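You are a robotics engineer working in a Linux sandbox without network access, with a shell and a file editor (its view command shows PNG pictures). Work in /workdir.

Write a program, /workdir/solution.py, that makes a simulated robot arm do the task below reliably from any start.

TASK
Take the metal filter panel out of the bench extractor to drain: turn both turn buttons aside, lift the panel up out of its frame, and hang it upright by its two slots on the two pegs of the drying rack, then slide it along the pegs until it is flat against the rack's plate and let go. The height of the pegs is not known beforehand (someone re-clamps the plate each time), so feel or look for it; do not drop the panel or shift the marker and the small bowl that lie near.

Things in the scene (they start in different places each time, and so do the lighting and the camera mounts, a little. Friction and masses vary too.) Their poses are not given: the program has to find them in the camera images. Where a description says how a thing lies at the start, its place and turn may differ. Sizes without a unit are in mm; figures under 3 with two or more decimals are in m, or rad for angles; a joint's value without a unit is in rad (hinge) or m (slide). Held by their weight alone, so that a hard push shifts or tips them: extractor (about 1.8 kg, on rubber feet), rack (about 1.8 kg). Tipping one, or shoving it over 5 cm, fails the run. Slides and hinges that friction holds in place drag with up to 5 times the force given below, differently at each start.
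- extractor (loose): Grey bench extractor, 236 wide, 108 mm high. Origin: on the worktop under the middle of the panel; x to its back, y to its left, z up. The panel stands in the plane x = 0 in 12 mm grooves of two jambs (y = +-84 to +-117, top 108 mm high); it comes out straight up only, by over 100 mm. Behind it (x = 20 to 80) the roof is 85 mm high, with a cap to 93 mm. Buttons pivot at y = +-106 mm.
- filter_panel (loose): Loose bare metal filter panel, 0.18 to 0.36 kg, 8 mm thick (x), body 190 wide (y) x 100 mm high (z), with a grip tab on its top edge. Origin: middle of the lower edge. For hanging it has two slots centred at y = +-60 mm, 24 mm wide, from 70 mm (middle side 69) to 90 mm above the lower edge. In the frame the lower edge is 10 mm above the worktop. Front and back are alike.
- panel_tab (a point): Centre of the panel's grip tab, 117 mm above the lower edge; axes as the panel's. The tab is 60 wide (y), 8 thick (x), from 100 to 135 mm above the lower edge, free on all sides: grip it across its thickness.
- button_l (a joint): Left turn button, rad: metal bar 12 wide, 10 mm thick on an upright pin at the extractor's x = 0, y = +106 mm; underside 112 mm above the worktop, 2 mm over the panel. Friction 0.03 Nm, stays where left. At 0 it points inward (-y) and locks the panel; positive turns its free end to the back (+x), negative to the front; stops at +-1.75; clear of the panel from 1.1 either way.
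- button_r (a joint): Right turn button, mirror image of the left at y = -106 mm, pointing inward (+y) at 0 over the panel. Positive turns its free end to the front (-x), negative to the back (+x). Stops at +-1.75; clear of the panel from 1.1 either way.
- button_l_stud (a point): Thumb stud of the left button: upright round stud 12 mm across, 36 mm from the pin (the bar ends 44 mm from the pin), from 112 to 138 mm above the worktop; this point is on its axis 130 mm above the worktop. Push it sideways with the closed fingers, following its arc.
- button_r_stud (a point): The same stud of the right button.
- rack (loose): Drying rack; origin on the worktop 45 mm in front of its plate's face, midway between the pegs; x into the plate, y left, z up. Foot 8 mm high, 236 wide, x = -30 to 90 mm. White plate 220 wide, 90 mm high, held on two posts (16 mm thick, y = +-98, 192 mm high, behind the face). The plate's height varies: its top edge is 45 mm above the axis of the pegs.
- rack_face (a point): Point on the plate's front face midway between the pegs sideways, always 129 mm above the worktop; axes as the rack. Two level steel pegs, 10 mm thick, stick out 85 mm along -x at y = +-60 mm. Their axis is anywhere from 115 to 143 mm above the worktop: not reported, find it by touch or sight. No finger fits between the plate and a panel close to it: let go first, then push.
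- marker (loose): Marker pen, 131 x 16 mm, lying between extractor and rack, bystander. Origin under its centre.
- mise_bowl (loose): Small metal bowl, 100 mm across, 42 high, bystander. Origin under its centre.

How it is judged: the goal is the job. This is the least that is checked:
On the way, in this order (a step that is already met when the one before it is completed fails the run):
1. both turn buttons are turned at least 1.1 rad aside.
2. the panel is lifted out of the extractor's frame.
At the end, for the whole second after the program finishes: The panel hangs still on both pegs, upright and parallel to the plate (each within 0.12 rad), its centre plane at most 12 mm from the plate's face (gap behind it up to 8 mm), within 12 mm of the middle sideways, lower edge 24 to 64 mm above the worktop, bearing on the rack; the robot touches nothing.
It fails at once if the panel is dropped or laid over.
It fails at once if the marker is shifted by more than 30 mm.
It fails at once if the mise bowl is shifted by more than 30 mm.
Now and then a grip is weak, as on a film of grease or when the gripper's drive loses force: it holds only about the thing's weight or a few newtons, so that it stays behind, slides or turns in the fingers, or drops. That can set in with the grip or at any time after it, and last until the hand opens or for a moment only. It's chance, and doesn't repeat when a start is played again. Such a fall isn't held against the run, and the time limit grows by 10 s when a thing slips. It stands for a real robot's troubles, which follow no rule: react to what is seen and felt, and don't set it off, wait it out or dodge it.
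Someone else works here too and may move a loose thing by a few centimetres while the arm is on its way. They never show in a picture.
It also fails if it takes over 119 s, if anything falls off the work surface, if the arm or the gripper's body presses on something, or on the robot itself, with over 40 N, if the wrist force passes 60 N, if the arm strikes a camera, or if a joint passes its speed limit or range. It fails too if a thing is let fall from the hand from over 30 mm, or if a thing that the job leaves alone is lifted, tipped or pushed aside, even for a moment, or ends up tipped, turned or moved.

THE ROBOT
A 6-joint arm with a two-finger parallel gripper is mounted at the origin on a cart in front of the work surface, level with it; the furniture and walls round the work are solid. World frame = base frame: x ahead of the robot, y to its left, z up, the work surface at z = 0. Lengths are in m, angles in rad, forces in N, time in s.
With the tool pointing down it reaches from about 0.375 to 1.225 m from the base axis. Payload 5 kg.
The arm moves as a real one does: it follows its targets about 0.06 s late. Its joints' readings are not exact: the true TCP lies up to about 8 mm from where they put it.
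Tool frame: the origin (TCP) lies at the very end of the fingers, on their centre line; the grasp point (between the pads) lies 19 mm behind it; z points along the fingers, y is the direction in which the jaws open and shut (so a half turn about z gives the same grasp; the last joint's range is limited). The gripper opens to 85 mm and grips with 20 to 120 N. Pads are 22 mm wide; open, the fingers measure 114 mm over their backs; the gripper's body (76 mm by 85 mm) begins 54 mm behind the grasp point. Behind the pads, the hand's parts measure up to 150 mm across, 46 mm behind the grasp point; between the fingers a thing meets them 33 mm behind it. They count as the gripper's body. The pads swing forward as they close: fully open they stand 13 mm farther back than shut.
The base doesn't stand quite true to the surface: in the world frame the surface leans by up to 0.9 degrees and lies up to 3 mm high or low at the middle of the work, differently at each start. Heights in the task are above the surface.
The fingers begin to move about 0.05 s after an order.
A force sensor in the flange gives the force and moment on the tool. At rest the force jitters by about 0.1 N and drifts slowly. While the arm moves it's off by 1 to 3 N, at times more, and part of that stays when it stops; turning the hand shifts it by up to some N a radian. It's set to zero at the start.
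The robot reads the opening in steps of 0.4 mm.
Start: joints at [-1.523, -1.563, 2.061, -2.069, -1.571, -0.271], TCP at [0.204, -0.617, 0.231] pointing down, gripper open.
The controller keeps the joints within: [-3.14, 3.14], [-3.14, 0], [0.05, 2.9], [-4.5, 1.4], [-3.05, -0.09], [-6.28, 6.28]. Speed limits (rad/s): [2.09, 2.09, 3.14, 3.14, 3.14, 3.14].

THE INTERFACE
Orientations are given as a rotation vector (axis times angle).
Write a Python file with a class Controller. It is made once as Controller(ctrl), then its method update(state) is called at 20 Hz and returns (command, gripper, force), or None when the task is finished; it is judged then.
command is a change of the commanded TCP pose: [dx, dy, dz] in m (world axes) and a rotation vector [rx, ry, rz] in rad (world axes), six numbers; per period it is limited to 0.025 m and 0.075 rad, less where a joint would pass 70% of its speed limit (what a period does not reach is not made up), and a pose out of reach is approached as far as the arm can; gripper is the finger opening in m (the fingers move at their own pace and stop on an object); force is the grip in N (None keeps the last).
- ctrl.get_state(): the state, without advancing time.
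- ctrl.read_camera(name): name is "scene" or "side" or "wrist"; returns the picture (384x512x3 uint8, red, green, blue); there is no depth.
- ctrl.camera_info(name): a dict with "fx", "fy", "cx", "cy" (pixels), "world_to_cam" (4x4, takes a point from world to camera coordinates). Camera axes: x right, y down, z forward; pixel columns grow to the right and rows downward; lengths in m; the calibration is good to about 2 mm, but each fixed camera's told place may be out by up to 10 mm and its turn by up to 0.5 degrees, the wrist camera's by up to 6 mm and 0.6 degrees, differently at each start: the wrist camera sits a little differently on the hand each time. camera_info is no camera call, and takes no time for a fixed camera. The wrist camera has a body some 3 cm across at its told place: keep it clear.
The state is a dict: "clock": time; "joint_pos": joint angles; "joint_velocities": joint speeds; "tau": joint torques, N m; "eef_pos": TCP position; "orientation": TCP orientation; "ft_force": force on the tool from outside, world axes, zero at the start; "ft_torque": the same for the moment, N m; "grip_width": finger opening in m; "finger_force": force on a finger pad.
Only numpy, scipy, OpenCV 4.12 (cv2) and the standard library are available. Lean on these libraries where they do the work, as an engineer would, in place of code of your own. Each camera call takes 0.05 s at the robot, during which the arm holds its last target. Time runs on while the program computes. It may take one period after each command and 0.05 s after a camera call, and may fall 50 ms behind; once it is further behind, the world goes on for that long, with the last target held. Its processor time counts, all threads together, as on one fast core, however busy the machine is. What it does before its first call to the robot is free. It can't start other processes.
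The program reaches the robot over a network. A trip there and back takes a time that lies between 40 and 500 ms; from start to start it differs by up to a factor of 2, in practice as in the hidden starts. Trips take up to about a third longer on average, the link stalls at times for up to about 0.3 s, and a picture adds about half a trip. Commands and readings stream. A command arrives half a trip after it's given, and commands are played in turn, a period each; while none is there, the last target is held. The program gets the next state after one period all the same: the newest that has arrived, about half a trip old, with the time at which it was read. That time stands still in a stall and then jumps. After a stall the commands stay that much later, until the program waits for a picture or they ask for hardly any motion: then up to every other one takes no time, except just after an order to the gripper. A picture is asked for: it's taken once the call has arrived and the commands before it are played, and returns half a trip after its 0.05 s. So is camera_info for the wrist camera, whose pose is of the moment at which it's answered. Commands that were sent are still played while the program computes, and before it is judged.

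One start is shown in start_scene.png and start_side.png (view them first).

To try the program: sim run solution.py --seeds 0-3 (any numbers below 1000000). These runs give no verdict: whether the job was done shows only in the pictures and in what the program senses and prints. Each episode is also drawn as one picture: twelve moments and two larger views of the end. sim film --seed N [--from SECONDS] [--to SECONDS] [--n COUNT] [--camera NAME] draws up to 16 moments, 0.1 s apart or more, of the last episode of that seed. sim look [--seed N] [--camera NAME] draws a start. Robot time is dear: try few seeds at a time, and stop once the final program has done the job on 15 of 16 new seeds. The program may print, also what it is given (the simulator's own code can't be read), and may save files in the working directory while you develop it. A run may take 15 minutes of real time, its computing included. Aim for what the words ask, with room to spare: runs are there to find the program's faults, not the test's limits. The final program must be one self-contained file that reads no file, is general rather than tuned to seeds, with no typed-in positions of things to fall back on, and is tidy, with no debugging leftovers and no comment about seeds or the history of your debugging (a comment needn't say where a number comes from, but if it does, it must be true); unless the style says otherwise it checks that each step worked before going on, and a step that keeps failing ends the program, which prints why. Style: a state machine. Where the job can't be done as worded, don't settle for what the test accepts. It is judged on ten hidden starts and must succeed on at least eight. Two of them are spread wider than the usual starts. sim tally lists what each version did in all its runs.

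View /workdir/start_scene.png

View /workdir/start_side.png

```bash
cd /workdir; ls -la; sim --help; sim run --help; sim look --help; sim film --help; nproc; python3 -V; python3 -c "import scipy,numpy;print(scipy.__version__,numpy.__version__)"
```

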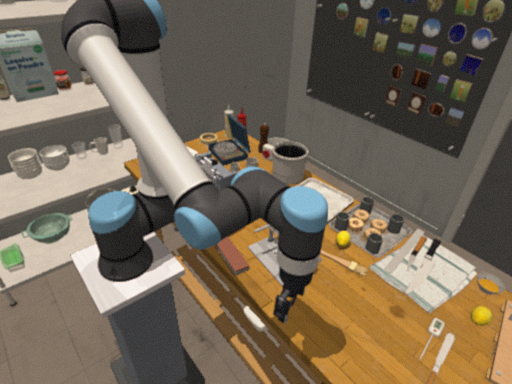

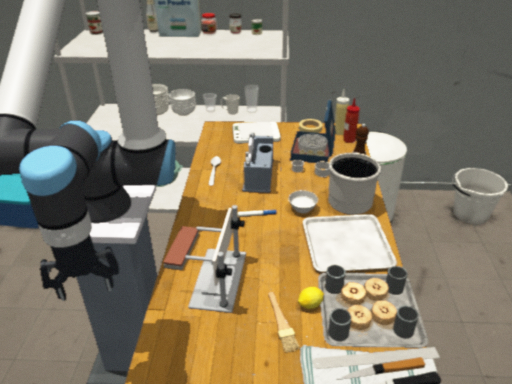

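```text
total 664
drwxr-xr-x  3 agent agent   4096 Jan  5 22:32 .
drwxr-xr-x 23 root  root    4096 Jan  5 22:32 ..
drwxr-xr-x  2 agent agent   4096 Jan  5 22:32 pics
-rw-r--r--  1 agent agent 352294 Jan  1  1970 start_scene.png
-rw-r--r--  1 agent agent 308639 Jan  1  1970 start_side.png
usage: sim [-h] {run,look,film,tally} ...

positional arguments:
  {run,look,film,tally}

options:
  -h, --help            show this help message and exit
usage: sim run [-h] [--seeds SEEDS] [--film] program

positional arguments:
  program

options:
  -h, --help     show this help message and exit
  --seeds SEEDS
  --film
usage: sim look [-h] [--seed SEED] [--camera CAMERA]

options:
  -h, --help       show this help message and exit
  --seed SEED
  --camera CAMERA
usage: sim film [-h] [--seed SEED] [--from START] [--to STOP] [--n N]
                [--camera CAMERA]

options:
  -h, --help       show this help message and exit
  --seed SEED
  --from START
  --to STOP
  --n N
  --camera CAMERA
4
Python 3.13.15
1.16.1 2.3.5
```

```bash
cd /workdir; for s in 0 1 2 3 4 5 6 7; do sim look --seed $s --camera side; done; sim look --seed 0 --camera wrist; sim look --seed 1; ls pics; sim tally
```

```text
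picture: /workdir/pics/look_1.png
picture: /workdir/pics/look_2.png
picture: /workdir/pics/look_3.png
picture: /workdir/pics/look_4.png
picture: /workdir/pics/look_5.png
picture: /workdir/pics/look_6.png
picture: /workdir/pics/look_7.png
picture: /workdir/pics/look_8.png
picture: /workdir/pics/look_9.png
picture: /workdir/pics/look_10.png
look_1.png
look_10.png
look_2.png
look_3.png
look_4.png
look_5.png
look_6.png
look_7.png
look_8.png
look_9.png
no runs yet
```

```bash
cd /workdir; cat > mont.py <<'E'
import cv2,sys,numpy as np
out,cols=sys.argv[1],int(sys.argv[2]); ims=[cv2.imread(f) for f in sys.argv[3:]]
h,w=ims[0].shape[:2]; ims=[cv2.resize(i,(w,h)) for i in ims]
while len(ims)%cols: ims.append(ims[0]*0)
cv2.imwrite(out,np.vstack([np.hstack(ims[i:i+cols]) for i in range(0,len(ims),cols)]))
print(h,w)
E
python3 mont.py m.png 3 pics/look_{1..9}.png
```

View /workdir/m.png

```text
384 512
```

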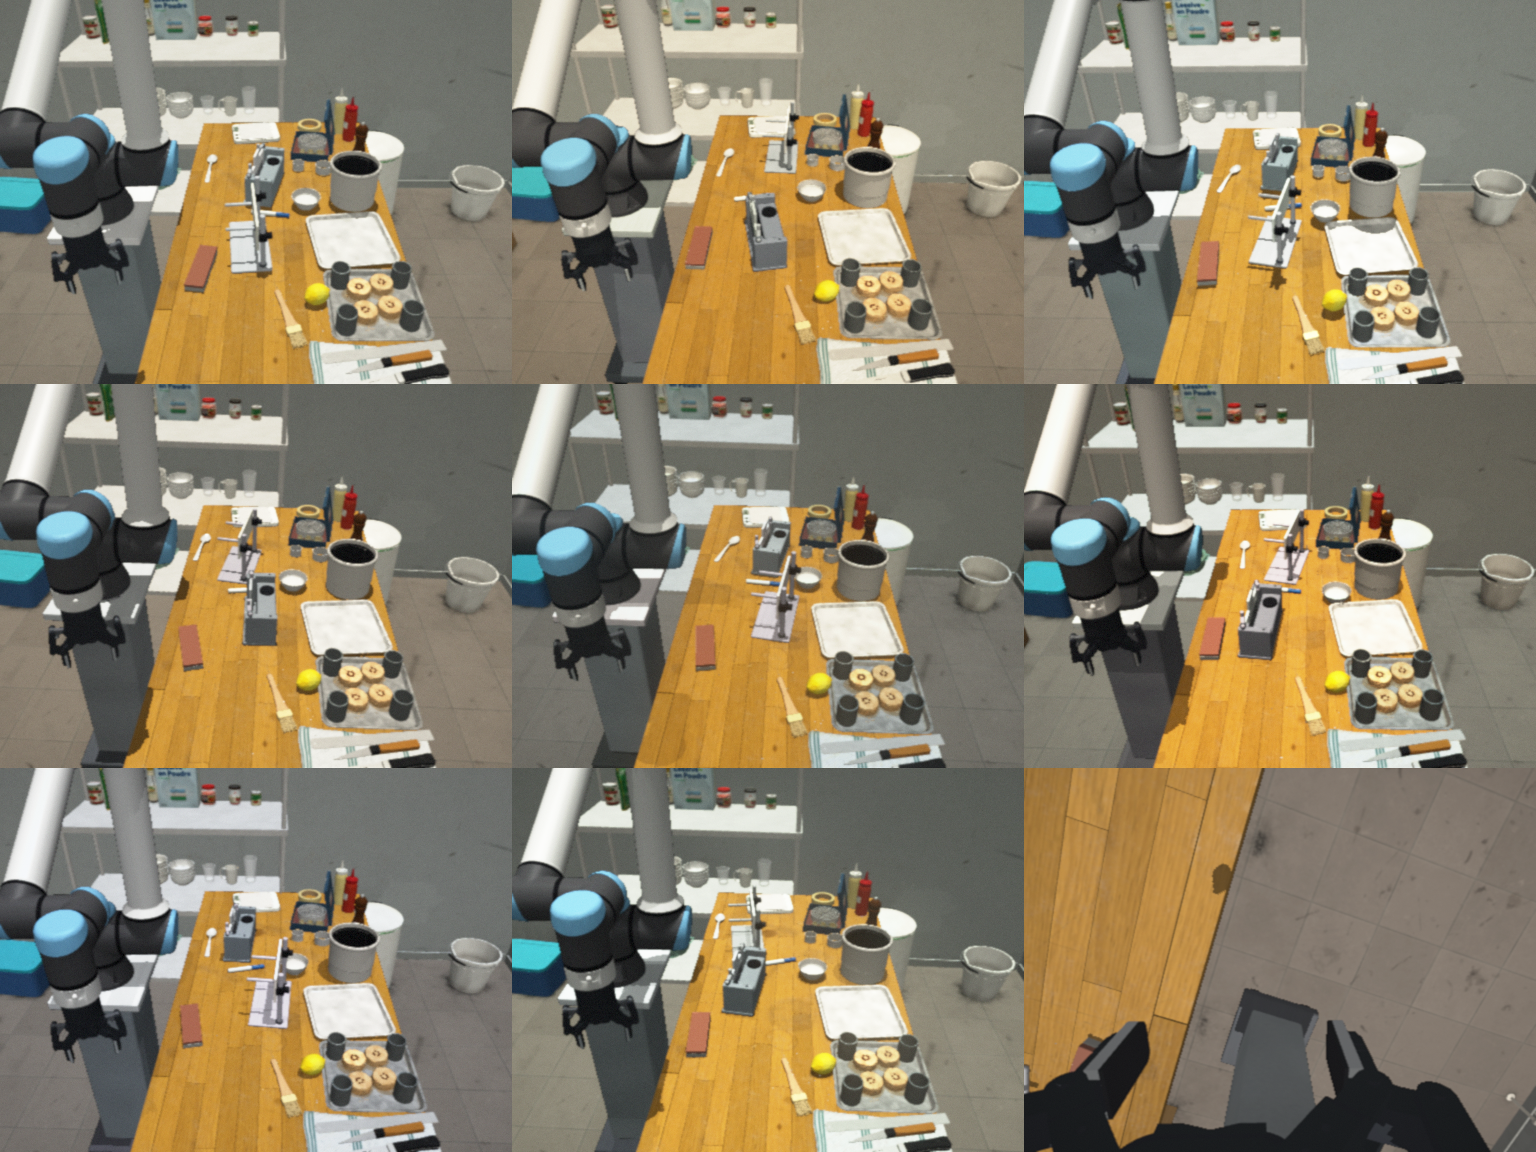

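```bash
cd /workdir; cat > p0.py <<'E'
import numpy as np
from scipy.spatial.transform import Rotation as R
np.set_printoptions(precision=4,suppress=True)
class Controller:
    def __init__(s,c):
        st=c.get_state();print(st)
        for n in ['scene','side','wrist']:
            i=c.camera_info(n);print(n,i);T=np.linalg.inv(i['world_to_cam']);print(T)
        E=np.eye(4);E[:3,:3]=R.from_rotvec(st['orientation']).as_matrix();E[:3,3]=st['eef_pos']
        print(E);print(np.linalg.inv(E)@T);print(c.get_state()['clock'])
    def update(s,st): return None
E
sim run p0.py --seeds 0
```

```text
seed 0: ran (1.47 s)
  peaks (forces smoothed over 0.04 s; joint_speed as a share of its limit): {'wrist_N': 0.03, 'joint_speed': 0.0}
  printed:
    {'clock': 0.0, 'joint_pos': array([-1.523 , -1.5633,  2.0612, -2.0688, -1.5708, -0.271 ]), 'joint_velocities': array([ 0.0011, -0.0005, -0.0017, -0.0008, -0.0011, -0.0002]), 'tau': array([ -0.2636, -41.0812, -41.8406,  -4.1638,   0.0042,   0.0049]), 'eef_pos': array([ 0.2037, -0.6173,  0.2313]), 'orientation': array([ 2.5458, -1.8406,  0.0001]), 'ft_force': array([0., 0., 0.]), 'ft_torque': array([-0.    , -0.0004,  0.0003]), 'finger_force': 0.0, 'grip_width': 0.085275}
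    scene {'fx': 352.0647229187474, 'fy': 352.0647229187474, 'cx': 253.71779622204815, 'cy': 192.79886007379866, 'world_to_cam': array([[ 0.7759, -0.6298, -0.0356, -0.4321],
           [-0.3905, -0.4353, -0.8112,  0.2718],
           [ 0.4954,  0.6433, -0.5837,  1.2885],
           [ 0.    ,  0.    ,  0.    ,  1.    ]])}
    [[ 0.7759 -0.3905  0.4954 -0.1969]
     [-0.6298 -0.4353  0.6433 -0.9827]
     [-0.0356 -0.8112 -0.5837  0.9572]
     [ 0.      0.      0.      1.    ]]
    side {'fx': 479.3179509153, 'fy': 479.3179509153, 'cx': 257.9050240722779, 'cy': 190.60556837617068, 'world_to_cam': array([[ 0.9994,  0.0251, -0.0223, -0.5244],
           [-0.0046, -0.5556, -0.8315,  0.0692],
           [-0.0332,  0.8311, -0.5551,  1.6732],
           [ 0.    ,  0.    ,  0.    ,  1.    ]])}
    [[ 0.9994 -0.0046 -0.0332  0.58  ]
     [ 0.0251 -0.5556  0.8311 -1.339 ]
     [-0.0223 -0.8315 -0.5551  0.9747]
     [ 0.      0.      0.      1.    ]]
    wrist {'fx': 304.0704810347317, 'fy': 304.0704810347317, 'cx': 252.17688648731416, 'cy': 187.5807848226558, 'world_to_cam': array([[-0.9494, -0.314 ,  0.    , -0.0219],
           [-0.2987,  0.9034,  0.3077,  0.5788],
           [-0.0966,  0.2921, -0.9515,  0.5806],
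           [ 0.    ,  0.    ,  0.    ,  1.    ]])}
    [[-0.9494 -0.2987 -0.0966  0.2082]
     [-0.314   0.9034  0.2921 -0.6994]
     [ 0.      0.3077 -0.9515  0.3744]
     [ 0.      0.      0.      1.    ]]
    [[ 0.3134 -0.9496  0.      0.2037]
     [-0.9496 -0.3134 -0.0001 -0.6173]
     [ 0.0001  0.     -1.      0.2313]
     [ 0.      0.      0.      1.    ]]
    [[ 0.0006 -0.9515 -0.3078  0.0794]
     [ 1.      0.0005  0.0002  0.0215]
     [ 0.     -0.3078  0.9515 -0.143 ]
     [ 0.      0.      0.      1.    ]]
    0.0833
1 run
```

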